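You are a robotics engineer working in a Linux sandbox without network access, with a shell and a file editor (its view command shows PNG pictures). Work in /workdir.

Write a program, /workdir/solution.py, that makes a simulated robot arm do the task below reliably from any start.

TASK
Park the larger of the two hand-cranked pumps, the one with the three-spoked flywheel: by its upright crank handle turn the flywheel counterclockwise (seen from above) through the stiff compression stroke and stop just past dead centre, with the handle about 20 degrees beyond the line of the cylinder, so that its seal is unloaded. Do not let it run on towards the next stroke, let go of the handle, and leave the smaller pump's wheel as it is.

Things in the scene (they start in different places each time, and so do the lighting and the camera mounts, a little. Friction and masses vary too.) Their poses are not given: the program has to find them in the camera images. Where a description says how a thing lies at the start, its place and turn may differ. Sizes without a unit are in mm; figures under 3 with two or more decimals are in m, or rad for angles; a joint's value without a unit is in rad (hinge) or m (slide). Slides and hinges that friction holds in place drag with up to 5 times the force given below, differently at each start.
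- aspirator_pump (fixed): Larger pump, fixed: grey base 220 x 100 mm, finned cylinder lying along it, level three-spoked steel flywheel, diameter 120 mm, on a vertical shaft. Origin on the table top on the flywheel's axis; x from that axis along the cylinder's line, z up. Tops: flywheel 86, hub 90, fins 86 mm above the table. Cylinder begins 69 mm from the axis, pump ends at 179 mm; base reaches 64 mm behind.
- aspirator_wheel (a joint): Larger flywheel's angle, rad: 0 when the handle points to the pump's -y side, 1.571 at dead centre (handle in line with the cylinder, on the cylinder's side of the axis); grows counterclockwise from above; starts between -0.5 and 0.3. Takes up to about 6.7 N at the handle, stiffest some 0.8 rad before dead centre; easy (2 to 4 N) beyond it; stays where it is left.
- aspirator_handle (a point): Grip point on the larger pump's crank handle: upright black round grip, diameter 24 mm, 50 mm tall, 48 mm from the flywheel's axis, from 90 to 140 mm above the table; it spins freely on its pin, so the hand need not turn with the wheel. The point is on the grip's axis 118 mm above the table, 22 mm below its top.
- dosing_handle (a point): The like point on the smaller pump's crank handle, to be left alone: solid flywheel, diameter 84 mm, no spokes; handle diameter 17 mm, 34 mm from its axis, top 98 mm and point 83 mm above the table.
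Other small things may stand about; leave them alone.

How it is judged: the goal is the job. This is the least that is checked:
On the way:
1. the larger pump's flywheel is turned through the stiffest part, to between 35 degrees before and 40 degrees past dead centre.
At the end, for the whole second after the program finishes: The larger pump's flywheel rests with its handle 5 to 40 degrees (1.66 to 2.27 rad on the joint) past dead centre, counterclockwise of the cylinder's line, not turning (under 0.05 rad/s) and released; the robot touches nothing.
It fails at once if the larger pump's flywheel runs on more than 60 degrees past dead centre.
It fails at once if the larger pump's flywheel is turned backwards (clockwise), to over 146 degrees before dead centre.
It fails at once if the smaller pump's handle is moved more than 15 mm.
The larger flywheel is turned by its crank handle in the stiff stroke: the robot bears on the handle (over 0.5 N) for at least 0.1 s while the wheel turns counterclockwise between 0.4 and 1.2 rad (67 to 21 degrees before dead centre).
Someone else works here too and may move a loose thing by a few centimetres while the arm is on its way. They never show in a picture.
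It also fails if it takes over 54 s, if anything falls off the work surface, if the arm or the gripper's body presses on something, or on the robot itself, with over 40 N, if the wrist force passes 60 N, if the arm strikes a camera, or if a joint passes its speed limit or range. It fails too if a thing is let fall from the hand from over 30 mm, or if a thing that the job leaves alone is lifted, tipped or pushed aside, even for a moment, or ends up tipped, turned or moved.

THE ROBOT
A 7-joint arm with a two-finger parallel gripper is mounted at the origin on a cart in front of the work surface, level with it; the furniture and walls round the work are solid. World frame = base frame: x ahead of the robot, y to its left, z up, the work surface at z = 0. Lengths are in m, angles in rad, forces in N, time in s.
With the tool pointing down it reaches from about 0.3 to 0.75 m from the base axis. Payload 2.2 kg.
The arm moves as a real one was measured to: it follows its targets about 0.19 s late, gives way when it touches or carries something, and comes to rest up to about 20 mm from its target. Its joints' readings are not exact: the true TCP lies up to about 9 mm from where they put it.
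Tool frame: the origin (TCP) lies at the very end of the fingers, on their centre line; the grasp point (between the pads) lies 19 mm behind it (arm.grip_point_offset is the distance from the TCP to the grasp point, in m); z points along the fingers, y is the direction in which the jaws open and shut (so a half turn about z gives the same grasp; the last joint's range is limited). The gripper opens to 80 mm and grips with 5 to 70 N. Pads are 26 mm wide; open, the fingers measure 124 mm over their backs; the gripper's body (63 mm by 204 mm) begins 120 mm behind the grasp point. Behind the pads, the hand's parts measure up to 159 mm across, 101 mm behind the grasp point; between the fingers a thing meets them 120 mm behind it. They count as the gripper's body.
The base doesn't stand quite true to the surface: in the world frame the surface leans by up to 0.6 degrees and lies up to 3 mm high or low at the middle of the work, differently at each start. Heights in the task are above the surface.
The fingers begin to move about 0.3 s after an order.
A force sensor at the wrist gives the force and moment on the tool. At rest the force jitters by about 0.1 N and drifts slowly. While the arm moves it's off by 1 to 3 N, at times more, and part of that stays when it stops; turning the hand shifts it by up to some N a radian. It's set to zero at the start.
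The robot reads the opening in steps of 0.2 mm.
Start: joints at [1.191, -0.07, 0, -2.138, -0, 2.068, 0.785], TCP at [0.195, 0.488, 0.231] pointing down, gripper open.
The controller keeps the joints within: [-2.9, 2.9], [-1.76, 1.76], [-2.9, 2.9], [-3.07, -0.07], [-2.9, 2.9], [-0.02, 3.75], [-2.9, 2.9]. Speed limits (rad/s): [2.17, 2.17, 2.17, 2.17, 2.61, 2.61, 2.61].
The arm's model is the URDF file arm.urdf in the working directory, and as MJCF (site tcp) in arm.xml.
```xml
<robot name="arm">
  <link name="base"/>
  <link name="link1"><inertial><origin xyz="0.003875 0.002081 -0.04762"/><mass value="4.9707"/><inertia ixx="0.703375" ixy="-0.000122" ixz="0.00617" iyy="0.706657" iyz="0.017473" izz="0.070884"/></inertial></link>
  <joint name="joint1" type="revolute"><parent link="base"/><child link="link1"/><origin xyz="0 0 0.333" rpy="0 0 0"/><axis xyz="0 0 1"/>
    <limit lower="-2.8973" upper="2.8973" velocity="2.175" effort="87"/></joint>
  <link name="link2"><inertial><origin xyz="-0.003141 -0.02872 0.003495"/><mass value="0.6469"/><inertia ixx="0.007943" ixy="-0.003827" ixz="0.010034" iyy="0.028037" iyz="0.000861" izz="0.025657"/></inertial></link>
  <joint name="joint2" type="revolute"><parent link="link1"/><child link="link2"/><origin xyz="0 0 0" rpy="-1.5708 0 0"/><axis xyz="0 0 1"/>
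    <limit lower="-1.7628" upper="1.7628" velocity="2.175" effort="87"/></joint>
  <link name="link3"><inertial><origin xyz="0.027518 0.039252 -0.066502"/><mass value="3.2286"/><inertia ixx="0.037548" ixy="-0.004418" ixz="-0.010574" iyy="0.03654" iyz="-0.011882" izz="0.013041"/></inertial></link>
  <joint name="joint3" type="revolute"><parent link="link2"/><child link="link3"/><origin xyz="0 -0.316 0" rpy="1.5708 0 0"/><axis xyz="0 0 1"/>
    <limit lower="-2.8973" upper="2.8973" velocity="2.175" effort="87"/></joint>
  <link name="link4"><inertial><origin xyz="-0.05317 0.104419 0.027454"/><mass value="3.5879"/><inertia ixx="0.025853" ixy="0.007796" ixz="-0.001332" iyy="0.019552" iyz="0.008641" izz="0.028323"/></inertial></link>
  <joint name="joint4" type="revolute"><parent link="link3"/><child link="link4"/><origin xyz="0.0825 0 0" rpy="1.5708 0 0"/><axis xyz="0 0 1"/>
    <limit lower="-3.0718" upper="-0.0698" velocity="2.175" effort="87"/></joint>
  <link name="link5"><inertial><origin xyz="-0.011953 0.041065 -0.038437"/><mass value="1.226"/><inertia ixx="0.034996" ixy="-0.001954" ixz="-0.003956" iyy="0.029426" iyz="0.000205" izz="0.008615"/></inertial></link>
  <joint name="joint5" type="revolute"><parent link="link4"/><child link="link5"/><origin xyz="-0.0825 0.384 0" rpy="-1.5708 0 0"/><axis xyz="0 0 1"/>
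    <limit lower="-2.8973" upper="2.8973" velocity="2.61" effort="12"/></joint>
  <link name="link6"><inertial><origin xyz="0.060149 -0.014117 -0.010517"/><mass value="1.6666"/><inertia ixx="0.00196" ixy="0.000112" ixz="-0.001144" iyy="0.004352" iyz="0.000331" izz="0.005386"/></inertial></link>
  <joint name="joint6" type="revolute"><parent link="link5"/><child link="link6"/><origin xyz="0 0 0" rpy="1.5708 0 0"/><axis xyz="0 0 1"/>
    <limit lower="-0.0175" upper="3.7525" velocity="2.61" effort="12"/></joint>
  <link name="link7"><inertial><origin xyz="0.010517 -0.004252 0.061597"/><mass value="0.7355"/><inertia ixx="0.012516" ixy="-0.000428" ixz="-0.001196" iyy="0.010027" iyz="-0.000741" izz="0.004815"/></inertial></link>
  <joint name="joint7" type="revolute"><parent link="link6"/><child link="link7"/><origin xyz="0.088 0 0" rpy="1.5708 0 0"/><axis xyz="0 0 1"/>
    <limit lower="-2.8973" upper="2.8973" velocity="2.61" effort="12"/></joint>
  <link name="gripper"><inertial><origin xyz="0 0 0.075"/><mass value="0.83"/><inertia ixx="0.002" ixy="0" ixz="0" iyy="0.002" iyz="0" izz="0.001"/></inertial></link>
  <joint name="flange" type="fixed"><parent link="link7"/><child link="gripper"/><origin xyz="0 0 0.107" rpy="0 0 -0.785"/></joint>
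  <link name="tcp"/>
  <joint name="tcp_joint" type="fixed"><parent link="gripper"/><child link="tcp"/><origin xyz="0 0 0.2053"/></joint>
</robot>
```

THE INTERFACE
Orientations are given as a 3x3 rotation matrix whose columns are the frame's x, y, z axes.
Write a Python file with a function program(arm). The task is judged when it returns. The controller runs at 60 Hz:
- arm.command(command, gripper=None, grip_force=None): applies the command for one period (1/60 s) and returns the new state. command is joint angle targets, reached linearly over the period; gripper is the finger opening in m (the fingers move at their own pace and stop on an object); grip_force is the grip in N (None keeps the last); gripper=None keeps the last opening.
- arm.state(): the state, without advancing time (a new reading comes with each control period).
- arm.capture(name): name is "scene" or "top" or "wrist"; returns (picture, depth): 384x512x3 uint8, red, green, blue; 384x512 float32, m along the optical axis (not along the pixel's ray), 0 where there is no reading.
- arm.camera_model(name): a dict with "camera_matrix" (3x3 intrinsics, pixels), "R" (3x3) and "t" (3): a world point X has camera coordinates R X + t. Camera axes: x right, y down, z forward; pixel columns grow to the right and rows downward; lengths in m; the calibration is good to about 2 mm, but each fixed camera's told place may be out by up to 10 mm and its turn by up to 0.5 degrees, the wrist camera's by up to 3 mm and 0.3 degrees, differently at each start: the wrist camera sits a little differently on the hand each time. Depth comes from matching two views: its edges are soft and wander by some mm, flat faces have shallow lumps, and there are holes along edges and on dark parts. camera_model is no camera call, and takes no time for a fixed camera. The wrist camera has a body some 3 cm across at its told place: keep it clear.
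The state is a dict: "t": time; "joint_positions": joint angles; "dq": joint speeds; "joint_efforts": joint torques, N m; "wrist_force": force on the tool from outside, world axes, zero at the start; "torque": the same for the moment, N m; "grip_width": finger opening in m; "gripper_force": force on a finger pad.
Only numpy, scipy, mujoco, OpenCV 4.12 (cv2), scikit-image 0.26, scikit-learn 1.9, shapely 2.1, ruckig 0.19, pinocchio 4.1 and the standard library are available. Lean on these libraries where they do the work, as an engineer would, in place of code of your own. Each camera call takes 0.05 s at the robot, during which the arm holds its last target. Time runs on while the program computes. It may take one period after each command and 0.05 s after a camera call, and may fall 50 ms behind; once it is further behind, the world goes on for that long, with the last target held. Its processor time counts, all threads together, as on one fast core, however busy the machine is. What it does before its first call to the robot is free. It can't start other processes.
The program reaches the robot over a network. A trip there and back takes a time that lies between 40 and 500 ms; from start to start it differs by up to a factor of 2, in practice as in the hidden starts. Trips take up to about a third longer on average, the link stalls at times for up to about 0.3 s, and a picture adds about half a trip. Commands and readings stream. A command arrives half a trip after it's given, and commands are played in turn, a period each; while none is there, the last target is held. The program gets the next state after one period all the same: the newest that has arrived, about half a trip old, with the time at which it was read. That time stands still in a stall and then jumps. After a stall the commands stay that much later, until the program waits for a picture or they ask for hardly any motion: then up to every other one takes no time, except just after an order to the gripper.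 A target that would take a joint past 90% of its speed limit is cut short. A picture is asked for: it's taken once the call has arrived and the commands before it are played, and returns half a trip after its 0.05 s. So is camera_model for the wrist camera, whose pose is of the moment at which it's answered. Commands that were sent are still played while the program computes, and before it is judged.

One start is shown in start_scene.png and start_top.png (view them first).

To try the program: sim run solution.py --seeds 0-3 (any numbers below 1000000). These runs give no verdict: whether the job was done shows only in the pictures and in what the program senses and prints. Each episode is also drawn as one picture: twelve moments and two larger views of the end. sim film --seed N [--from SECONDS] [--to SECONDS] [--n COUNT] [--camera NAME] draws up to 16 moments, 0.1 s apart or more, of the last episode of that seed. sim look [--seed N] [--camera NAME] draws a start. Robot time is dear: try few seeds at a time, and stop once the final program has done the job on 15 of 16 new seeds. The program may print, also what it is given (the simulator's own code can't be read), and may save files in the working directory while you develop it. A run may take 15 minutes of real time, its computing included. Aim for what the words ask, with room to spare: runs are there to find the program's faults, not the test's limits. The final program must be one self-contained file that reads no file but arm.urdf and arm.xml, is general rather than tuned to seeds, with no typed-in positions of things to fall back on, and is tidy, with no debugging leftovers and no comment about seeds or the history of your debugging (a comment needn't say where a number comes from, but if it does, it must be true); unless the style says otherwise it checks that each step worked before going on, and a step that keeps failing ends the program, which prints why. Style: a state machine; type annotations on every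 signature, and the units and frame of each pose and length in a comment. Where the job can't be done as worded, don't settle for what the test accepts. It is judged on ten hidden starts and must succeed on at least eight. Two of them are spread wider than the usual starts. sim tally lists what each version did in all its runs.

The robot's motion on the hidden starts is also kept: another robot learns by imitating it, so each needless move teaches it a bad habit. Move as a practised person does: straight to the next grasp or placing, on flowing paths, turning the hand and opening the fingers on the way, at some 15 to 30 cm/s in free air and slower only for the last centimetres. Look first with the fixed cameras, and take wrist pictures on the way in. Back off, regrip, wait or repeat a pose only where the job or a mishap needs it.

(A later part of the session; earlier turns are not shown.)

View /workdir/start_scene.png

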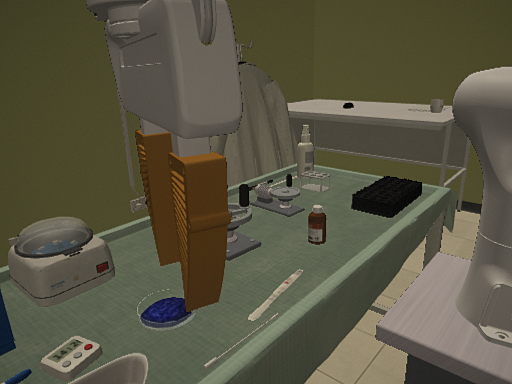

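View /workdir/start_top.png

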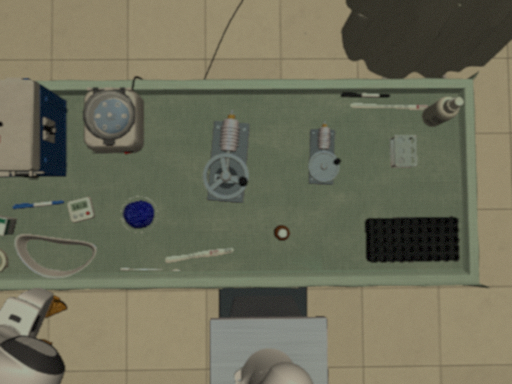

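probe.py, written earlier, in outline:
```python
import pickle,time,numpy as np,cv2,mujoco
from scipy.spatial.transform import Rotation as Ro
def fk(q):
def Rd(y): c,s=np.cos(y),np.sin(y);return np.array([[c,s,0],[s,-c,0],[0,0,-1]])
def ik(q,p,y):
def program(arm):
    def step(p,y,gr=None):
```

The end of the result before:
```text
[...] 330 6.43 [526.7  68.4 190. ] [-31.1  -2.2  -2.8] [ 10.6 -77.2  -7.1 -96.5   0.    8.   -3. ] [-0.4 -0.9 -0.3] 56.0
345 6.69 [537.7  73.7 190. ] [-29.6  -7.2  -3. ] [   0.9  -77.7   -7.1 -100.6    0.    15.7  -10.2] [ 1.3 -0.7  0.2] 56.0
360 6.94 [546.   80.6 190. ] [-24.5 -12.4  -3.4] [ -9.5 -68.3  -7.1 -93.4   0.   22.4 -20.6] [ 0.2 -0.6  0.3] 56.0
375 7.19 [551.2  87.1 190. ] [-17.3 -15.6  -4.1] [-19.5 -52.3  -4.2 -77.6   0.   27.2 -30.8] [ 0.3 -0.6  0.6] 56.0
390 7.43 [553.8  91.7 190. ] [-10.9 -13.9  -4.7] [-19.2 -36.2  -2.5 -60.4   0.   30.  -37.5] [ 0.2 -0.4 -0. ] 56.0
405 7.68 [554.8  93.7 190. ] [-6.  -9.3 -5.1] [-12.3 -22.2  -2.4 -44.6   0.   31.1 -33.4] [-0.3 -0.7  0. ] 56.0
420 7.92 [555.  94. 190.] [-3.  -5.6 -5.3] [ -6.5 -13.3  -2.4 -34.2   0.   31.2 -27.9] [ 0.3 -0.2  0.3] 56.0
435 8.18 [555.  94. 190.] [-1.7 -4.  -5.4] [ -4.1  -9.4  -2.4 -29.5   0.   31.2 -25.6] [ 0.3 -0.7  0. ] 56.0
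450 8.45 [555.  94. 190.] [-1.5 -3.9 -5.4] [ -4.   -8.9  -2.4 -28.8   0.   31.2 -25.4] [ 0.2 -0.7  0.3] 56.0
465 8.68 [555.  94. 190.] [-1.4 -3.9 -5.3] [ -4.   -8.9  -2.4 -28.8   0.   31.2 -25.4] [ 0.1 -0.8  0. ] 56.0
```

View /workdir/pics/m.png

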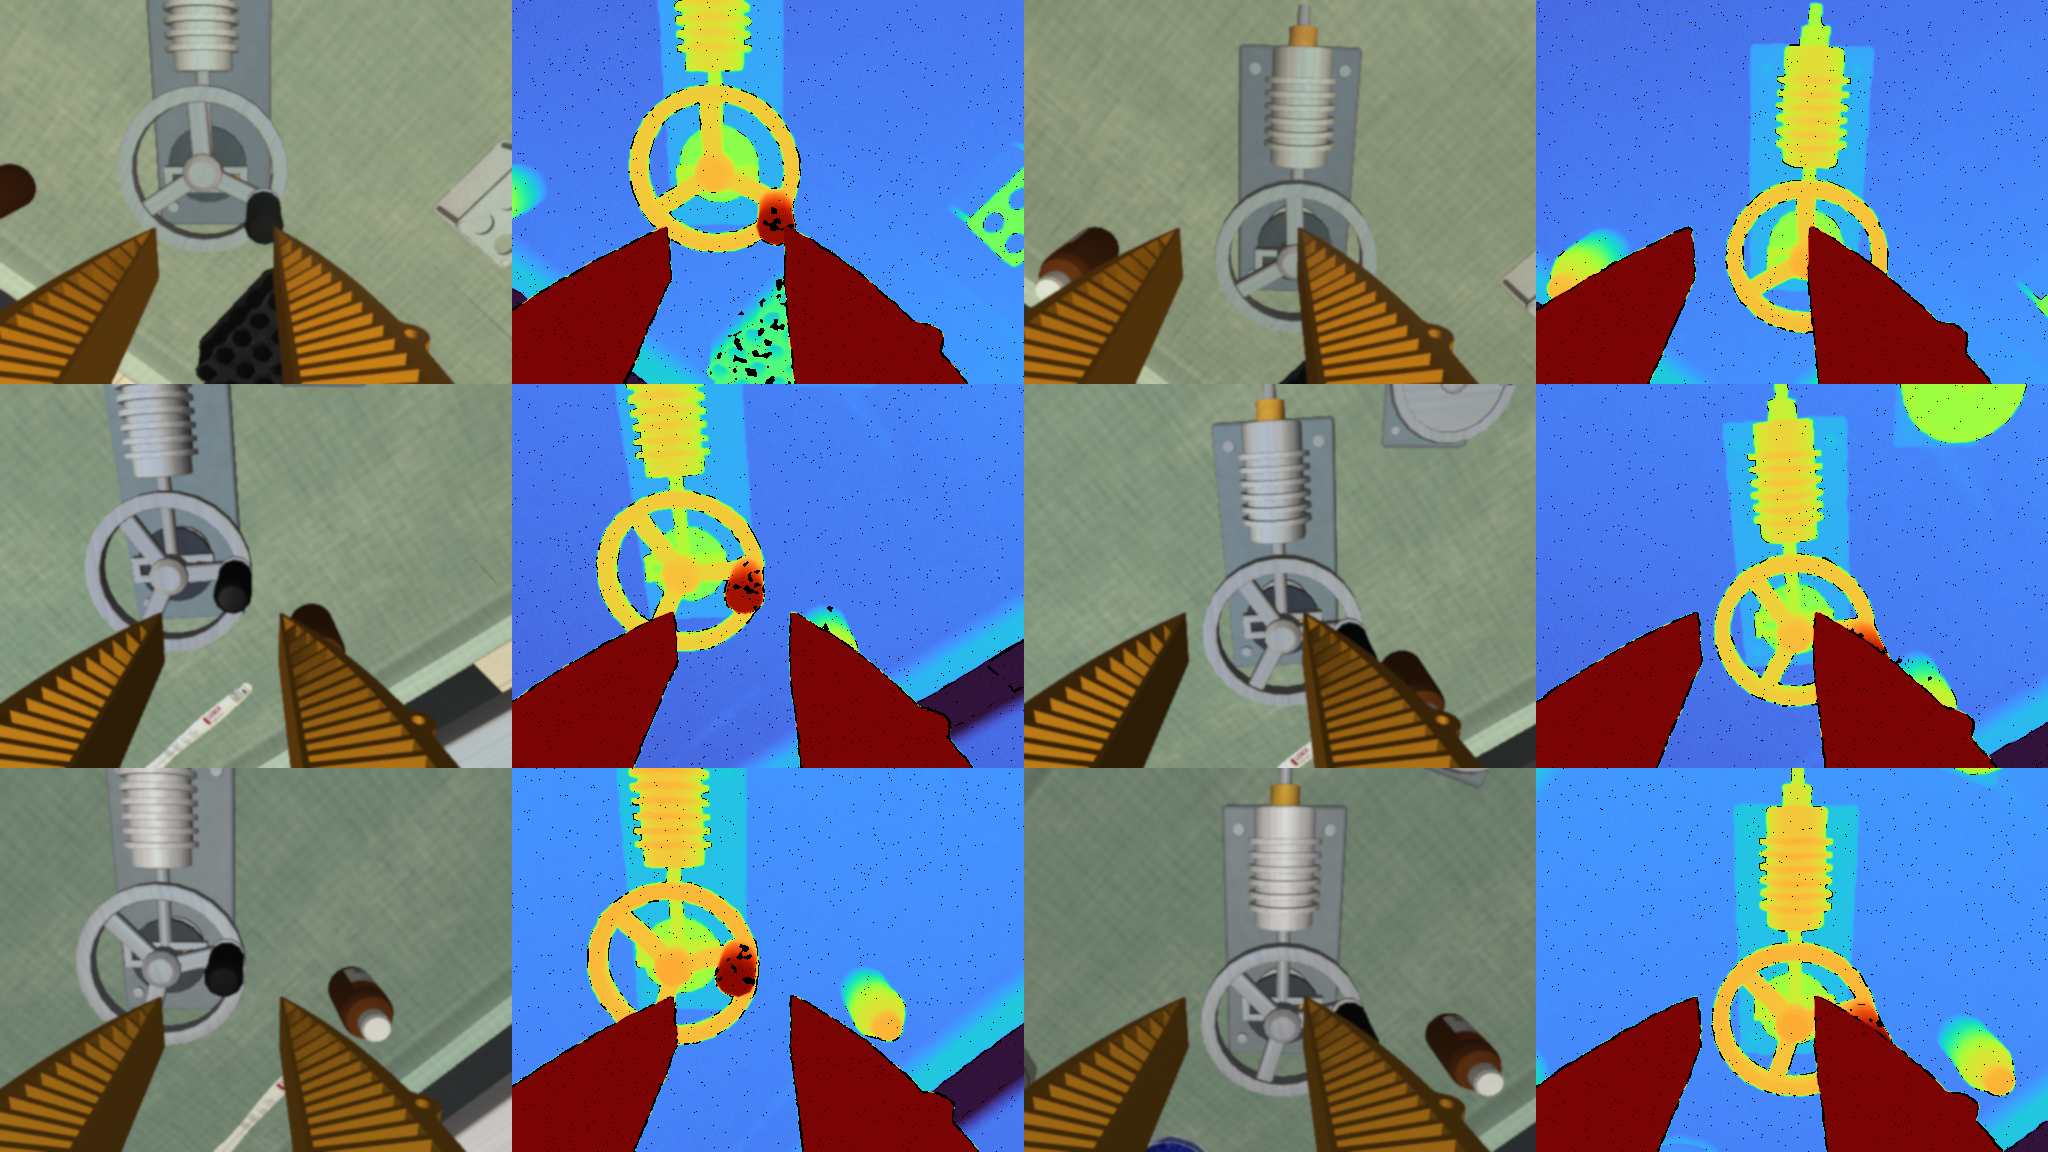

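```bash
cd /workdir; cat > v4.py <<'E'
import pickle,glob,numpy as np,mujoco
from probe import fk,m,dd
np.set_printoptions(precision=2,suppress=True,linewidth=200)
for f in sorted(glob.glob('data/probe*')):
    L,caps=pickle.load(open(f,'rb'))
    print('t after top',caps[0][4]['t'], 'wrist',caps[1][4]['t']-L[239][2]['t'])
    L=L[:240]
    Q=np.array([l[0] for l in L]);T=np.array([l[2]['t'] for l in L]);q=np.array([l[2]['joint_positions'] for l in L]);dq=np.array([l[2]['dq'] for l in L]);ef=np.array([l[2]['joint_efforts'] for l in L])
    G=[];Js=[]
    for a,b in zip(q,dq):
        dd.qpos[:]=a;dd.qvel[:]=b;mujoco.mj_forward(m,dd);G.append(dd.qfrc_bias.copy());J=np.zeros((6,7));mujoco.mj_jacSite(m,dd,J[:3],J[3:],0);Js.append(J)
    tau=ef-np.array(G);Js=np.array(Js)
    print(tau[::20]); print(np.diff(T)[:60]*60)
    best=[]
    for d in np.arange(.1,.45,.02):
        tc=T[0]+np.arange(240)/60+d
        e=np.array([np.interp(T,tc,Q[:,j]) for j in range(7)]).T-q
        A=[]
        for J,ee,v in zip(Js,e,dq):
            A.append(np.c_[np.diag(ee),-np.diag(v),J[:3].T@J[:3]@ee,J[3:].T@J[3:]@ee,-J[:3].T@J[:3]@v,-J[3:].T@J[3:]@v,np.diag(np.tanh(v/.01))])
        A=np.vstack(A);x,*_=np.linalg.lstsq(A,tau.ravel(),rcond=None);best.append((np.std(A@x-tau.ravel()),d,x))
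    print(min(best,key=lambda b:b[0]))
E
python v4.py
```

View /workdir/pics/film_9_1.png

```text
t after top 0.2167 wrist 0.5
[[-0.22 -0.73 -0.21  0.37  0.    0.09 -0.09]
 [-0.27 -0.74 -0.26  0.31 -0.01  0.1  -0.08]
 [-2.07 -2.56 -1.66 -0.55 -0.13  0.08 -0.19]
 [-2.28 -4.08 -2.08 -0.21 -0.27  0.56 -0.49]
 [-2.3  -2.68 -2.17  0.01 -0.33  0.74 -0.5 ]
 [-2.37 -1.16 -2.1   0.29 -0.38  0.78 -0.51]
 [-0.09  0.49 -0.16  0.47 -0.29  0.93 -0.44]
 [ 0.75  1.    1.04  2.47 -0.21  0.91 -0.42]
 [ 0.61 -0.92  1.18  1.71 -0.17  0.82 -0.44]
 [ 0.33 -1.48  1.13  1.57 -0.13  0.58 -0.46]
 [-0.33 -0.8   0.76  1.72 -0.13  0.4  -0.45]
 [-0.33 -0.62  0.78  1.78 -0.12  0.4  -0.43]]
[1.  0.5 0.  1.  1.  2.  0.5 1.  1.  2.  1.  0.  0.  1.  3.  0.5 1.  1.  1.5 1.  0.  1.  1.  2.  1.  1.  1.  0.5 1.  1.5 1.  1.  1.  1.  1.  1.  0.5 1.  1.  1.  1.  0.5 1.  1.  2.  1.  1.  1.  0.5
 1.  1.  1.  1.  1.5 1.  1.  1.  1.  1.  0.5]
(np.float64(0.28536807199906905), np.float64(0.2), array([   17.39,    35.95,    65.73,    -4.04, -7777.36,    22.3 ,     8.32,     4.76,     8.33,    65.95,    -0.15,  5468.78,     5.73,     0.96,   233.55,    18.66,    39.02,     1.87,     0.59,
           0.08,     2.04,     0.55,    56.47,    -0.41,     0.19]))
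t after top 0.25 wrist 0.5916999999999994
[[-0.03 -1.01 -0.01  0.28  0.01  0.07 -0.09]
 [-0.04 -0.98 -0.03  0.27  0.02  0.08 -0.08]
 [-1.74 -1.74 -1.41 -0.5   0.08  0.01  0.44]
 [-1.76 -4.12 -1.62 -0.24  0.01  0.52  0.45]
 [-1.75 -3.01 -1.65 -0.24 -0.07  0.84  0.41]
 [-1.35 -2.17 -1.34  0.06 -0.09  0.91  0.4 ]
 [-0.62 -1.55 -0.73  0.15 -0.09  0.95  0.39]
 [ 0.06  0.38 -0.04  1.01 -0.01  0.87  0.41]
 [ 0.11 -0.49  0.27  1.93  0.06  0.92  0.4 ]
 [-0.15 -1.1   0.27  1.69  0.14  0.92  0.44]
 [-0.72 -0.83 -0.04  1.77  0.16  0.87  0.45]
 [-0.74 -0.72 -0.04  1.79  0.17  0.87  0.45]]
[1.  1.  1.  1.5 1.  0.5 1.  1.  1.  1.  1.  1.  1.  1.  1.  1.  1.  1.  1.  1.  0.  0.5 1.  1.  3.  1.  1.  1.  1.  1.  1.  1.  1.  0.5 0.  1.  1.  2.  1.  1.  1.  1.  1.  1.  1.  0.  1.  1.  2.5
 1.  0.5 1.  1.  1.5 1.  1.  1.  1.  1.  1. ]
(np.float64(0.1296094964885776), np.float64(0.28), array([  54.28,   61.59,   57.1 ,   13.24, 6990.38,   14.03,   -0.68,    7.96,   12.1 ,   88.57,    2.5 , 3125.45,    1.77,    0.54,  179.79,   22.6 ,   20.4 ,    3.15,   -0.08,   -0.27,    1.76,
          0.21,   31.3 ,   -0.09,    0.03]))
t after top 0.2667 wrist 0.6499999999999995
[[-0.07 -0.94 -0.05  0.28  0.01  0.08 -0.07]
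 [-0.06 -0.94 -0.06  0.28  0.02  0.07 -0.08]
 [-1.69 -1.38 -1.39 -0.39  0.09  0.01  0.44]
 [-1.52 -3.84 -1.45 -0.12  0.02  0.49  0.4 ]
 [-1.86 -3.06 -1.74 -0.27 -0.06  0.85  0.42]
 [-1.25 -2.25 -1.25  0.01 -0.08  0.91  0.4 ]
 [-0.6  -1.82 -0.67  0.13 -0.07  0.95  0.39]
 [-0.01  0.26 -0.1   1.04 -0.01  0.92  0.4 ]
 [ 0.05 -0.57  0.18  2.    0.05  0.97  0.4 ]
 [-0.13 -1.1   0.23  1.79  0.13  0.97  0.43]
 [-0.68 -0.91 -0.07  1.83  0.17  0.92  0.45]
 [-0.73 -0.77 -0.09  1.88  0.18  0.9   0.45]]
[0.  3.5 1.5 1.  1.  0.5 1.  1.  1.5 1.  1.  1.  1.  0.5 0.5 1.  1.  0.5 1.  1.  3.  0.5 1.  1.  1.  1.  1.  1.  0.5 1.  1.  0.5 1.  1.  2.  1.  0.5 0.5 1.  1.  2.5 1.  0.  0.5 1.  1.  1.  1.  1.
 1.5 1.  1.5 1.  1.5 1.  1.  0.5 0.  1.  1. ]
(np.float64(0.14183754403629198), np.float64(0.32000000000000006), array([  45.64,   60.54,   63.74,   15.16, 7619.81,   10.23,   -3.68,    7.67,   12.58,   29.63,    3.01, 1263.16,    0.66,   -0.22,  165.86,   24.25,   19.67,    3.66,    0.12,   -0.22,    0.75,
          0.25,   12.61,   -0.08,    0.06]))
```

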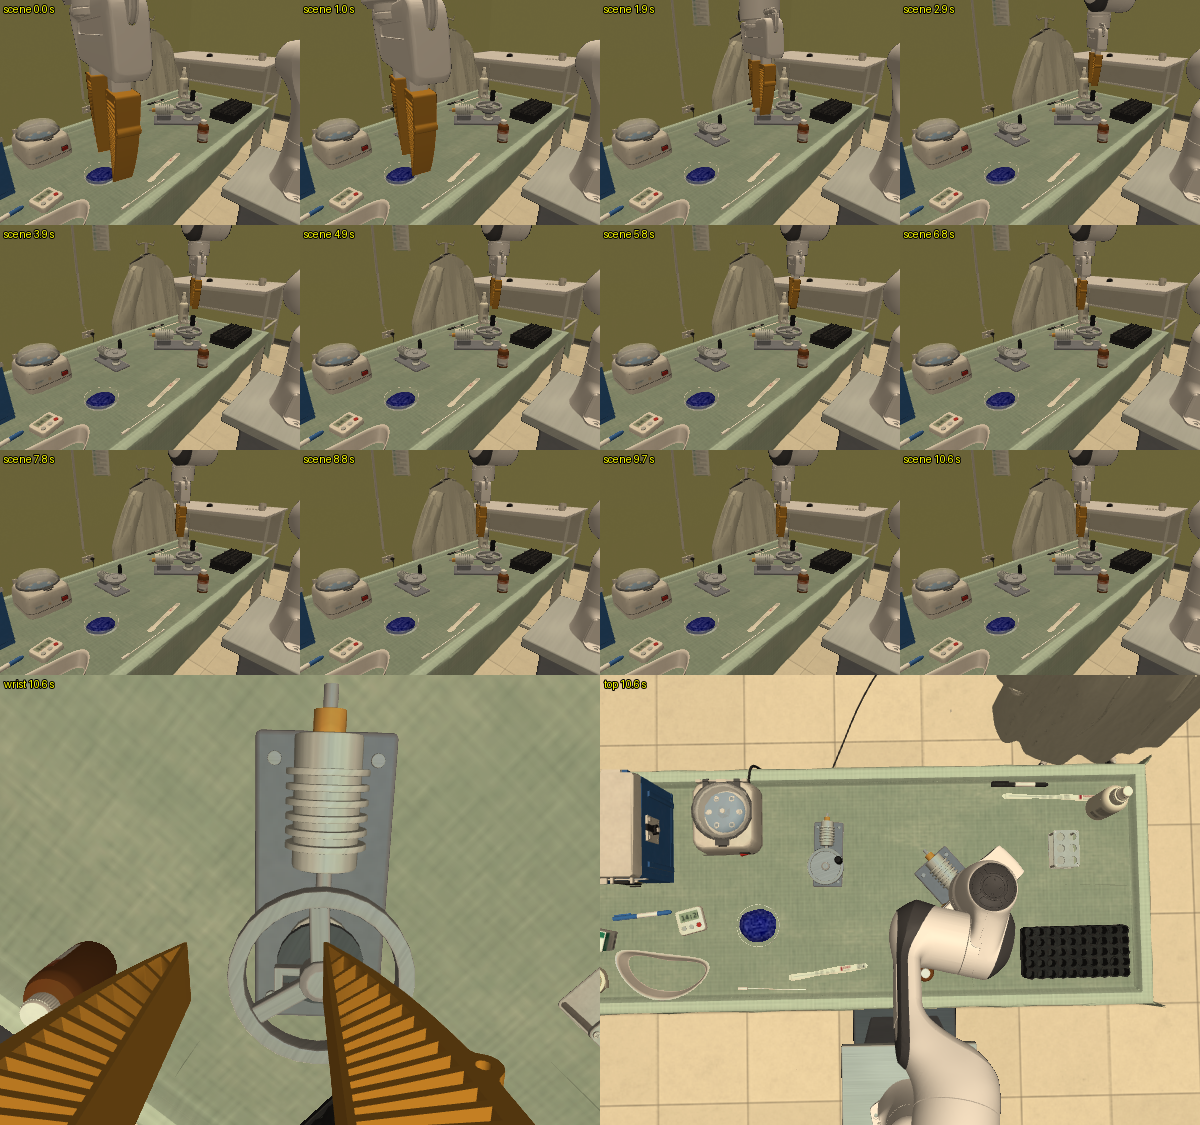

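```bash
cd /workdir; cat > percep.py <<'E'
from dataclasses import dataclass
import cv2
import numpy as np
from scipy.optimize import least_squares
Array = np.ndarray

class StepFailed(Exception):
    """A step did not work; the message says why."""

# ---- The larger pump. Lengths in m, heights above the table, radii from the flywheel's axis.
RIM_RADIUS = 0.0545          # middle of the flywheel's rim
RIM_TOP = 0.086
CRANK_RADIUS = 0.048
HANDLE_TOP = 0.140
CYLINDER_SPAN = (0.075, 0.140)   # the stretch of the cylinder used to find its line


def wrap(angle: float | Array) -> float | Array:
    """The same angle (rad) between -pi and pi."""
    return (angle + np.pi) % (2 * np.pi) - np.pi


def heading(angle: float) -> Array:
    """Level unit vector, world frame, `angle` rad counterclockwise from x."""
    return np.array([np.cos(angle), np.sin(angle), 0.0])


@dataclass
class Pump:
    """The larger pump as one picture shows it."""
    origin: Array     # m, world frame: the table top on the flywheel's axis
    cylinder: float   # rad, world frame: bearing of the cylinder from the axis
    crank: float      # rad, world frame: bearing of the handle from the axis

    def past_dead_centre(self) -> float:
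        """How far the handle is counterclockwise of the cylinder's line, rad."""
        return float(wrap(self.crank - self.cylinder))

    def on_crank_circle(self, bearing: float, height: float) -> Array:
        """Point (m, world frame) of the handle's axis at a bearing (rad) and height (m)."""
        return self.origin + CRANK_RADIUS * heading(bearing) + [0.0, 0.0, height]


class View:
    """One colour and depth picture as points over the table."""

    def __init__(self, picture: Array, depth: Array, camera: dict, stride: int) -> None:
        self.picture, self.camera = picture, camera
        matrix = camera["camera_matrix"]
        rows, columns = (stride * index for index in np.nonzero(depth[::stride, ::stride]))
        rays = np.column_stack([(columns - matrix[0, 2]) / matrix[0, 0],
                                (rows - matrix[1, 2]) / matrix[1, 1], np.ones(len(rows))])
        points = (rays * depth[rows, columns, None] - camera["t"]) @ camera["R"]
        near = (points[:, 0] > 0.2) & (np.hypot(points[:, 0], points[:, 1]) < 0.95)
        points = points[near & (points[:, 2] > -0.05)]
        self.xy = points[:, :2]                       # m, world frame
        self.table = self._fit_table(points[::7])     # z = table . (x, y, 1), m, world frame
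        self.height = points[:, 2] - self.xy @ self.table[:2] - self.table[2]   # m above it

    @staticmethod
    def _fit_table(points: Array) -> Array:
        """Plane through the table's share of the points (m, world frame)."""
        points = points[points[:, 2] < 0.04]
        if len(points) < 200:
            raise StepFailed("the table is not in the picture")
        design = np.column_stack([points[:, :2], np.ones(len(points))])
        plane = np.array([0.0, 0.0, np.median(points[:, 2])])
        for tolerance in (0.012, 0.007, 0.005, 0.004):   # m
            on = np.abs(points[:, 2] - design @ plane) < tolerance
            plane = np.linalg.lstsq(design[on], points[on, 2], rcond=None)[0]
        return plane

    def between(self, low: float, high: float) -> Array:
        """x, y (m, world frame) of the points between two heights (m) above the table."""
        return self.xy[(self.height > low) & (self.height < high)]

    def brightness(self, point: Array) -> float:
        """Grey level, 0 to 255, where a point (m, world frame) shows in the picture."""
        pixel = self.camera["camera_matrix"] @ (self.camera["R"] @ point + self.camera["t"])
        return float(cv2.getRectSubPix(self.picture, (3, 3), tuple(pixel[:2] / pixel[2])).mean())


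def find_axis(view: View) -> Array:
    """The flywheel's axis on the table top (m, world frame): the centre of an open ring."""
    cell = 0.003   # m
    raised = view.between(RIM_TOP - 0.020, HANDLE_TOP + 0.010)
    if len(raised) < 100:
        raise StepFailed("nothing as tall as the flywheel is in the picture")
    corner = raised.min(axis=0)
    cells = ((raised - corner) / cell).astype(int)
    occupied = np.zeros(cells.max(axis=0) + 1, np.float32)
    occupied[cells[:, 0], cells[:, 1]] = 1.0
    radius = cell * np.hypot(*np.mgrid[-26:27, -26:27])
    template = np.zeros(radius.shape, np.float32)
    for inner, outer, weight in ((0.032, 0.044, -0.5), (0.050, 0.060, 1.0), (0.066, 0.076, -1.0)):
        band = (radius >= inner) & (radius <= outer)
        template[band] = weight / band.sum()
    match = cv2.filter2D(occupied, -1, template, borderType=cv2.BORDER_CONSTANT)
    print('match', match.max().round(2), end=' ')
    if match.max() < 0.35:
        raise StepFailed("no spoked flywheel is in the picture")
    centre = corner + cell * (np.array(np.unravel_index(match.argmax(), match.shape)) + 0.5)

    level = view.between(RIM_TOP - 0.014, RIM_TOP + 0.008)
    for _ in range(2):
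        rim = level[np.abs(np.linalg.norm(level - centre, axis=1) - RIM_RADIUS) < 0.009]
        centre = least_squares(lambda c: np.linalg.norm(rim - c, axis=1) - RIM_RADIUS, centre).x
    r=np.linalg.norm(view.xy - centre, axis=1)
    print('r',np.linalg.norm(rim - centre, axis=1).mean().round(4),'h',np.median(view.height[abs(r-RIM_RADIUS)<.003]).round(4),end=' ')
    return np.append(centre, view.table @ np.append(centre, 1.0))


def find_cylinder(view: View, origin: Array) -> float:
    """Bearing (rad, world frame) of the cylinder from the axis at `origin` (m, world frame)."""
    offsets = view.between(RIM_TOP - 0.024, RIM_TOP + 0.010) - origin[:2]
    radius = np.linalg.norm(offsets, axis=1)
    offsets = offsets[(radius > CYLINDER_SPAN[0]) & (radius < CYLINDER_SPAN[1])]
    if len(offsets) < 100:
        raise StepFailed("the pump's cylinder is not in the picture")

    def aside(bearing: float) -> Array:
        """Each point's distance (m) from the ray at that bearing (rad)."""
        ahead = offsets @ heading(bearing)[:2] > 0.0
        return np.where(ahead, np.abs(offsets @ heading(bearing + np.pi / 2)[:2]), np.inf)

    def fit(bearing: float) -> int:
        distance = aside(bearing)
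        return int(np.sum(distance < 0.022) - np.sum((distance > 0.030) & (distance < 0.050)))

    bearing = max(np.radians(np.arange(-180, 180, 4)), key=fit)
    for _ in range(2):
        x, y = offsets[aside(bearing) < 0.032].mean(axis=0)
        bearing = float(np.arctan2(y, x))
    return bearing


def find_spokes(view: View, origin: Array) -> Array:
    """Bearings (rad, world frame) of the three spokes round `origin` (m, world frame)."""
    offsets = view.between(RIM_TOP - 0.014, RIM_TOP + 0.008) - origin[:2]
    radius = np.linalg.norm(offsets, axis=1)
    offsets = offsets[(radius > 0.020) & (radius < 0.042)]
    harmonic = np.exp(3j * np.arctan2(offsets[:, 1], offsets[:, 0])).sum()
    print('spokes',len(offsets),round(abs(harmonic)/len(offsets),2),end=' ')
    if len(offsets) < 20 or abs(harmonic) < 0.4 * len(offsets):
        raise StepFailed("the flywheel's spokes cannot be made out")
    return (np.angle(harmonic) + 2 * np.pi * np.arange(3)) / 3
E
cat > v5.py <<'E'
import pickle,glob,time
from percep import *
np.set_printoptions(precision=4,suppress=True,linewidth=200)
def go(n,im,dep,c):
    t=time.process_time()
    v=View(im,dep,c,1 if n=='top' else 2);o=find_axis(v);y=find_cylinder(v,o);s=find_spokes(v,o)
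    t=time.process_time()-t
    p=Pump(o,y,0);b=[v.brightness(p.on_crank_circle(a,.135)) for a in s];a=s[np.argmin(b)]
    H=v.between(.132,.15);H=H[np.linalg.norm(H-o[:2],axis=1)<.066];Hm=H.mean(0)-p.on_crank_circle(a,0)[:2] if len(H) else 0
    print(n,o,np.degrees([y,wrap(a-y)]).round(1),np.round(b),'dH',Hm,'t',round(t,3))
for f in sorted(glob.glob('data/probe*')):
    for n,im,dep,c,s in pickle.load(open(f,'rb'))[1]: go(n,im,dep,c)
    print()
for f in sorted(glob.glob('data/cap*')):
    d=pickle.load(open(f,'rb'))
    for k in('top','top2'):go('top',*d[k][0],d[k][1])
E
python v5.py
```

```text
match 0.6 r 0.053 h 0.0763 spokes 87 0.95 top [ 0.4599 -0.147  -0.0003] [  41.8 -116.8] [102. 100.  24.] dH [0.0002 0.002 ] t 0.359
match 0.73 r 0.0537 h 0.0836 spokes 405 0.92 wrist [ 0.4643 -0.1634  0.0065] [  41.2 -115.8] [124. 139.  31.] dH [-0.0006  0.0042] t 0.168
match 0.63 r 0.0538 h 0.0828 spokes 229 0.9 wrist [ 0.467  -0.163   0.0081] [  42.3 -116.9] [150. 136.  96.] dH [0.0235 0.0718] t 0.038

match 0.61 r 0.054 h 0.0775 spokes 77 0.94 top [0.4918 0.0561 0.0112] [-33.1 -86.5] [124. 122.  27.] dH [-0.0007  0.0005] t 0.248
match 0.66 r 0.0537 h 0.0829 spokes 332 0.91 wrist [0.4847 0.0482 0.0047] [-33.4 -87.3] [167.  43.  32.] dH [0.0007 0.0022] t 0.191
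match 0.59 r 0.0538 h 0.2117 spokes 253 0.91 wrist [0.4865 0.0475 0.0056] [-32.3 -87.4] [134. 130.  72.] dH [0.034  0.0216] t 0.093

match 0.67 r 0.0543 h 0.079 spokes 75 0.93 top [0.5099 0.1132 0.0076] [-44.4 -76.4] [137. 140.  31.] dH [ 0.0011 -0.0005] t 0.216
match 0.67 r 0.0537 h 0.0829 spokes 281 0.9 wrist [0.5063 0.1078 0.0103] [-44.7 -74.4] [154.  37.  27.] dH [0.0009 0.0022] t 0.145
match 0.57 r 0.0537 h 0.0841 spokes 266 0.9 wrist [0.5078 0.1066 0.0106] [-43.4 -75.6] [109. 116.  59.] dH [ 0.007  -0.0049] t 0.127

match 0.61 r 0.054 h 0.0775 spokes 77 0.94 top [0.4918 0.0561 0.0112] [-33.1 -86.5] [124. 122.  27.] dH [-0.0007  0.0005] t 0.189
match 0.66 r 0.0543 h 0.0776 spokes 78 0.93 top [0.4917 0.0561 0.0114] [-32.7 -89.7] [124. 124.  28.] dH [-0.0002  0.0011] t 0.287
match 0.6 r 0.053 h 0.0763 spokes 87 0.95 top [ 0.4599 -0.147  -0.0003] [  41.8 -116.8] [102. 100.  24.] dH [0.0002 0.002 ] t 0.273
match 0.63 r 0.0535 h 0.0783 spokes 91 0.94 top [ 0.4597 -0.1463 -0.0002] [  42.1 -117.3] [104. 102.  24.] dH [0.0017 0.0006] t 0.272
match 0.59 r 0.0537 h 0.0737 spokes 85 0.93 top [ 0.541  -0.1767  0.0052] [ -22.  -112.7] [126. 130.  48.] dH [-0.0012 -0.0001] t 0.253
match 0.56 r 0.0538 h 0.0749 spokes 90 0.9 top [ 0.5401 -0.1772  0.0051] [ -21.4 -114.4] [126. 130.  48.] dH [-0.0011 -0.0003] t 0.257
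match 0.67 r 0.0543 h 0.079 spokes 75 0.93 top [0.5099 0.1132 0.0076] [-44.4 -76.4] [137. 140.  31.] dH [ 0.0011 -0.0005] t 0.271
match 0.65 r 0.0533 h 0.079 spokes 81 0.93 top [0.5101 0.113  0.0074] [-44.7 -75.4] [138. 139.  30.] dH [ 0.0011 -0.0007] t 0.271
match 0.61 r 0.0536 h 0.0776 spokes 82 0.93 top [ 0.4313 -0.0437 -0.004 ] [-20.1 -74.3] [103. 105.  51.] dH [0.0003 0.0022] t 0.257
match 0.56 r 0.0528 h 0.0775 spokes 71 0.93 top [ 0.4308 -0.0447 -0.004 ] [-19.7 -76.7] [ 99. 107.  49.] dH [0.0035 0.0032] t 0.271
match 0.67 r 0.054 h 0.0781 spokes 81 0.92 top [0.4895 0.1554 0.002 ] [ -6.7 -96.2] [102. 100.  32.] dH [ 0.0019 -0.0019] t 0.254
match 0.59 r 0.0536 h 0.0777 spokes 87 0.92 top [0.4894 0.1552 0.0022] [ -6.1 -95.4] [101. 101.  33.] dH [-0.0021 -0.0021] t 0.222
```

```bash
cd /workdir; python - <<'E'
import re
p=open('percep.py').read()
body=p[p.index('def wrap('):]
body=re.sub(r"\n *print\(.*", "", body).replace("    r=np.linalg.norm(view.xy - centre, axis=1)\n","")
body=body.replace('''(rays * depth[rows, columns, None] - camera["t"]) @ camera["R"]''','''np.einsum("ni,ij->nj", rays * depth[rows, columns, None] - camera["t"], camera["R"])''')
body=body.replace('''        self.height = points[:, 2] - self.xy @ self.table[:2] - self.table[2]   # m above it
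''','''        self.height = points[:, 2] - (self.xy * self.table[:2]).sum(axis=1) - self.table[2]   # m
''')
head='''"""Park the larger hand-cranked pump with its handle 20 degrees past dead centre.

Lengths are in m, angles in rad, forces in N and times in s. "World frame" is the robot's base
frame. A "bearing" is an angle about the vertical, counterclockwise from the world's x axis.
"""
from collections import deque
from dataclasses import dataclass
from enum import Enum, auto
from typing import Any, Callable, Iterator

import cv2
import mujoco
import numpy as np
from ruckig import InputParameter, Ruckig, Trajectory
from scipy.optimize import least_squares
from scipy.spatial.transform import Rotation

Array = np.ndarray

# The larger pump, m. Heights are above the table, radii from the flywheel's axis.
RIM_RADIUS = 0.054               # middle of the flywheel's rim
RIM_TOP = 0.086
CRANK_RADIUS = 0.048
HANDLE_TOP = 0.140
HANDLE_DIAMETER = 0.024
CYLINDER_SPAN = (0.075, 0.140)   # the radii between which the cylinder's line is measured

# The job.
PARK_ANGLE = np.radians(20.0)       # past dead centre
PARK_TOLERANCE = np.radians(8.0)    # a wheel seen further off than this is turned again
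LOOK_HEIGHT = 0.195                 # m, TCP above the table for wrist pictures
LOOK_SETBACK = 0.020                # m, TCP short of the handle, so that no finger hides it
GRIP_HEIGHT = 0.102                 # m, TCP above the table while it holds the handle
OPENING = 0.058                     # m between the pads on the way in and out
GRIP_FORCE = 50.0                   # N
MAX_GRIPS = 3

# The arm.
PERIOD = 1.0 / 60.0   # s
LAG = 0.19            # s by which the arm trails its targets


class StepFailed(Exception):
    """A step did not work; the message says why."""


'''
tail='''

def tool_down(yaw: float) -> Array:
    """Tool orientation (world frame): fingers down, x axis at the bearing `yaw` (rad)."""
    return np.column_stack([heading(yaw), heading(yaw - np.pi / 2), [0.0, 0.0, -1.0]])


def progress(length: float, speed: float, acceleration: float) -> Iterator[float]:
    """Share (0 to 1) of a rest-to-rest move done after each period; limits per s and per s^2."""
    limits = InputParameter(1)
    limits.current_position, limits.target_position = [0.0], [max(length, 1e-6)]
    limits.max_velocity, limits.max_acceleration = [speed], [acceleration]
    limits.max_jerk = [4.0 * acceleration]
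    trajectory = Trajectory(1)
    Ruckig(1).calculate(limits, trajectory)
    for time in np.arange(PERIOD, trajectory.duration + PERIOD, PERIOD):
        yield trajectory.at_time(min(time, trajectory.duration))[0][0] / max(length, 1e-6)


class Kinematics:
    def __init__(self) -> None:
        self.model = mujoco.MjModel.from_xml_path("arm.xml")
        self.data = mujoco.MjData(self.model)

    def pose(self, joints: Array) -> tuple[Array, Array]:
        self.data.qpos[:] = joints
        mujoco.mj_kinematics(self.model, self.data)
        return self.data.site_xpos[0].copy(), self.data.site_xmat[0].reshape(3, 3).copy()

    def jacobian(self, joints: Array) -> Array:
        self.pose(joints)
        mujoco.mj_comPos(self.model, self.data)
        jacobian = np.zeros((6, 7))
        mujoco.mj_jacSite(self.model, self.data, jacobian[:3], jacobian[3:], 0)
        return jacobian

    def error(self, joints: Array, position: Array, yaw: float) -> Array:
        here, turn = self.pose(joints)
        return np.append(position - here, Rotation.from_matrix(tool_down(yaw) @ turn.T).as_rotvec())

    def joint_step(self, joints: Array, twist: Array) -> Array:
        moving = [0, 1, 3, 4, 5, 6]
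        step = np.zeros(7)
        step[moving] = np.linalg.solve(self.jacobian(joints)[:, moving], twist)
        return step


class Hand:
    def __init__(self, arm: Any) -> None:
        self.arm = arm
        self.kin = Kinematics()
        self.state = arm.state()
        self.joints = self.state["joint_positions"].copy()
        self.goal, turn = self.kin.pose(self.joints)
        self.yaw = float(np.arctan2(turn[1, 0], turn[0, 0]))
        camera = arm.camera_model("wrist")
        self.mount_turn = camera["R"] @ turn
        self.mount_shift = camera["R"] @ self.goal + camera["t"]
        self.matrix = camera["camera_matrix"]
        self.trip = 0.22
        self.sent = deque([(self.goal, self.yaw)] * 18, maxlen=18)
        self.bias = np.zeros(6)
        self.opening = None

    def position(self) -> Array:
        return self.kin.pose(self.state["joint_positions"])[0]

    def error(self) -> Array:
        return self.kin.error(self.state["joint_positions"], *self.sent[0])

    def step(self, goal: Array, yaw: float) -> None:
        before = self.joints
        self.joints = before + self.kin.joint_step(before, self.kin.error(before, goal, yaw))
        self.goal, self.yaw = goal, yaw
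        target = self.joints + (self.joints - before) * 0.15 / PERIOD + self.kin.joint_step(self.joints, self.bias)
        self.sent.append((goal, yaw))
        self.state = self.arm.command(target, gripper=self.opening, grip_force=GRIP_FORCE)
        if np.linalg.norm(self.state["wrist_force"]) > 45:
            raise StepFailed("force")

    def trim(self, gain: float = 1.5) -> None:
        self.bias += gain * PERIOD * self.error()

    def hold(self, seconds: float, gain: float = 0.0) -> None:
        for _ in range(round(seconds / PERIOD)):
            self.trim(gain)
            self.step(self.goal, self.yaw)

    def wrist_view(self) -> View:
        picture, depth = self.arm.capture("wrist")
        self.state = self.arm.state()
        position, turn = self.kin.pose(self.state["joint_positions"])
        rotation = self.mount_turn @ turn.T
        camera = {"camera_matrix": self.matrix, "R": rotation, "t": self.mount_shift - rotation @ position}
        return View(picture, depth, camera, 2)


def program(arm: Any) -> None:
    cv2.setNumThreads(1)
    hand = Hand(arm)
    view = View(*arm.capture("top"), arm.camera_model("top"), 1)
    o = find_axis(view)
    pump = Pump(o, find_cylinder(view, o), 0.0)
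    pump.crank = min(find_spokes(view, o), key=lambda a: view.brightness(pump.on_crank_circle(a, 0.135)))
    print(pump, np.degrees(pump.past_dead_centre()))
    p0, y0 = hand.goal, hand.yaw
    p1 = pump.on_crank_circle(pump.crank, 0) - LOOK_SETBACK * heading(pump.cylinder)
    p1[2] = LOOK_HEIGHT
    hand.opening = OPENING
    for s in progress(np.linalg.norm(p1 - p0), 0.28, 0.5):
        hand.step(p0 + s * (p1 - p0), y0 + s * (pump.cylinder - y0))
    hand.hold(0.2)
    view = hand.wrist_view()
    o = find_axis(view)
    pump = Pump(o, pump.cylinder, min(find_spokes(view, o), key=lambda a: abs(wrap(a - pump.crank))))
    print(pump, np.degrees(pump.past_dead_centre()), hand.state['t'])
    hand.sent.extend([hand.sent[-1]] * 18)
    p0, p3 = hand.goal, pump.on_crank_circle(pump.crank, GRIP_HEIGHT)
    p1 = np.append(p3[:2], p0[2]); p2 = p1 - [0, 0, 0.03]
    for s in progress(0.12, 0.12, 0.3):
        hand.trim()
        hand.step((1-s)**3*p0 + 3*s*(1-s)**2*p1 + 3*s*s*(1-s)*p2 + s**3*p3, hand.yaw)
    hand.hold(0.4, 1.5)
    hand.opening = 0.0
    f0 = hand.state["wrist_force"].copy()
    print('close', hand.state['t'], hand.error())
    hand.hold(0.4, 1.5)
    hand.hold(0.7)
    print('closed', hand.state['t'], hand.error(), hand.state['grip_width'])
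    a0, sweep = pump.crank, PARK_ANGLE - pump.past_dead_centre()
    last = a0
    for s in list(progress(sweep, 0.6, 1.0)) + [1.0] * 90:
        d = hand.position() - pump.origin
        a = np.arctan2(d[1], d[0]); r = heading(a)
        e = hand.error()
        e[:3] += r * ((hand.state["wrist_force"] - f0) @ r / 1000 - e[:3] @ r)
        hand.bias += 1.2 * PERIOD * e
        hand.step(pump.on_crank_circle(a0 + s * sweep, GRIP_HEIGHT), hand.yaw)
    print('cranked', hand.state['t'], np.degrees(wrap(a - pump.cylinder)))
    for _ in range(60):
        hand.bias[:3] += 1.2 * PERIOD * (hand.state["wrist_force"] - f0) / 700
        hand.step(hand.goal, hand.yaw)
    hand.opening = OPENING
    hand.hold(0.9)
    p0 = hand.goal
    for s in progress(0.093, 0.2, 0.5):
        hand.step(p0 + [0, 0, s * 0.093], hand.yaw)
    hand.hold(0.2)
    view = hand.wrist_view()
    o = find_axis(view)
    pump = Pump(o, find_cylinder(view, o), min(find_spokes(view, o), key=lambda x: abs(wrap(x - a))))
    print(pump, np.degrees(pump.past_dead_centre()), hand.state['t'])
'''
open('v1.py','w').write(head+body+tail)
E
cat > mkdev.sh <<'E'
#!/bin/bash
# usage: mkdev.sh source -> dev.py (the source plus a recorder)
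cat $1 > dev.py
cat >> dev.py <<'X'

_program = program
def program(arm):
    import pickle, time
    L, C = [], []
    class Rec:
        def __getattr__(s, n): return getattr(arm, n)
        def command(s, q, gripper=None, grip_force=None):
            st = arm.command(q, gripper=gripper, grip_force=grip_force); L.append((np.array(q), gripper, st)); return st
        def capture(s, n):
            r = arm.capture(n); C.append((n, *r, arm.camera_model(n) if n != 'wrist' else None, arm.state(), len(L))); return r
    try: _program(Rec())
    finally:
        name = f'data/run_{time.time_ns()}.pkl'; print(name); pickle.dump((L, C), open(name, 'wb'))
X
E
chmod +x mkdev.sh; ./mkdev.sh v1.py; sim run dev.py --seeds 0-2
```

```text
seed 0: ran (16.95 s)
  peaks (forces smoothed over 0.04 s; joint_speed as a share of its limit): {'wrist_N': 13.91, 'joint_speed': 0.3}
  printed:
    Pump(origin=array([0.51116471, 0.11365409, 0.00765633]), cylinder=-0.7900657628662437, crank=np.float64(4.1538398807677614)) -76.73507230886267
    Pump(origin=array([0.50662156, 0.10832181, 0.01046853]), cylinder=-0.7900657628662437, crank=np.float64(4.199634977694571)) -74.11120653256394 3.6583
    close 5.7083 [-0.00488702 -0.00174929  0.00778161  0.00111958 -0.00728965  0.01533776]
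    closed 6.8 [-0.00335717  0.00023522  0.00029283 -0.00070618  0.00528844 -0.00298753] 0.020615
    cranked 11.925 18.104627792287083
    Pump(origin=array([0.50864219, 0.10608226, 0.00995202]), cylinder=-0.7650319490249866, crank=np.float64(-0.44343099495419264)) 18.42637735563713 15.5417
    data/run_1799217168301496853.pkl
seed 1: ran (18.84 s)
  peaks (forces smoothed over 0.04 s; joint_speed as a share of its limit): {'wrist_N': 22.32, 'joint_speed': 0.37}
  printed:
    Pump(origin=array([ 4.59725905e-01, -1.46362251e-01, -2.63196418e-04]), cylinder=0.7224900164644025, crank=np.float64(4.993972529327618)) -115.26207974900241
    Pump(origin=array([ 0.46361116, -0.16309405,  0.00597987]), cylinder=0.7224900164644025, crank=np.float64(4.979976782567669)) -116.06397696948136 4.4
    close 6.45 [-0.0038007   0.00171905  0.00454576 -0.00439456 -0.01041076 -0.00104062]
    closed 7.5583 [-1.43718438e-03  6.41792384e-05 -1.09102457e-03  1.49672423e-04
     -2.44296124e-04 -2.31973772e-03] 0.020615
    cranked 13.8667 15.55436310749397
    Pump(origin=array([ 0.46657021, -0.16262397,  0.00739093]), cylinder=0.7321303869290025, crank=np.float64(1.0763367785382942)) 19.72157352063966 17.45
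    data/run_1799217174265821176.pkl
seed 2: ran (17.37 s)
  peaks (forces smoothed over 0.04 s; joint_speed as a share of its limit): {'wrist_N': 21.01, 'joint_speed': 0.32}
  printed:
    Pump(origin=array([0.49224929, 0.05604125, 0.01126753]), cylinder=-0.5851393933290961, crank=np.float64(4.2223211718670495)) -84.55279943868351
    Pump(origin=array([0.48504539, 0.04862086, 0.00476851]), cylinder=-0.5851393933290961, crank=np.float64(4.178173014187943)) -87.08230254697436 3.7167
    close 5.7833 [-3.59686484e-03 -1.07032878e-03  8.22583315e-03  6.95863626e-05
     -8.88501754e-03  1.38809569e-02]
    closed 6.8917 [-0.00523282 -0.00070657 -0.00027419 -0.00033348  0.00860039  0.00960709] 0.020615
    cranked 12.3417 20.07351963032713
    Pump(origin=array([0.48714569, 0.04746039, 0.00501949]), cylinder=-0.5697858079947001, crank=np.float64(-0.2377474061863668)) 19.024399059886488 15.9667
    data/run_1799217170399328707.pkl
seed 0 drawn, picture: /workdir/pics/film_12_0.png
seed 1 drawn, picture: /workdir/pics/film_12_1.png
seed 2 drawn, picture: /workdir/pics/film_12_2.png
3 run
```

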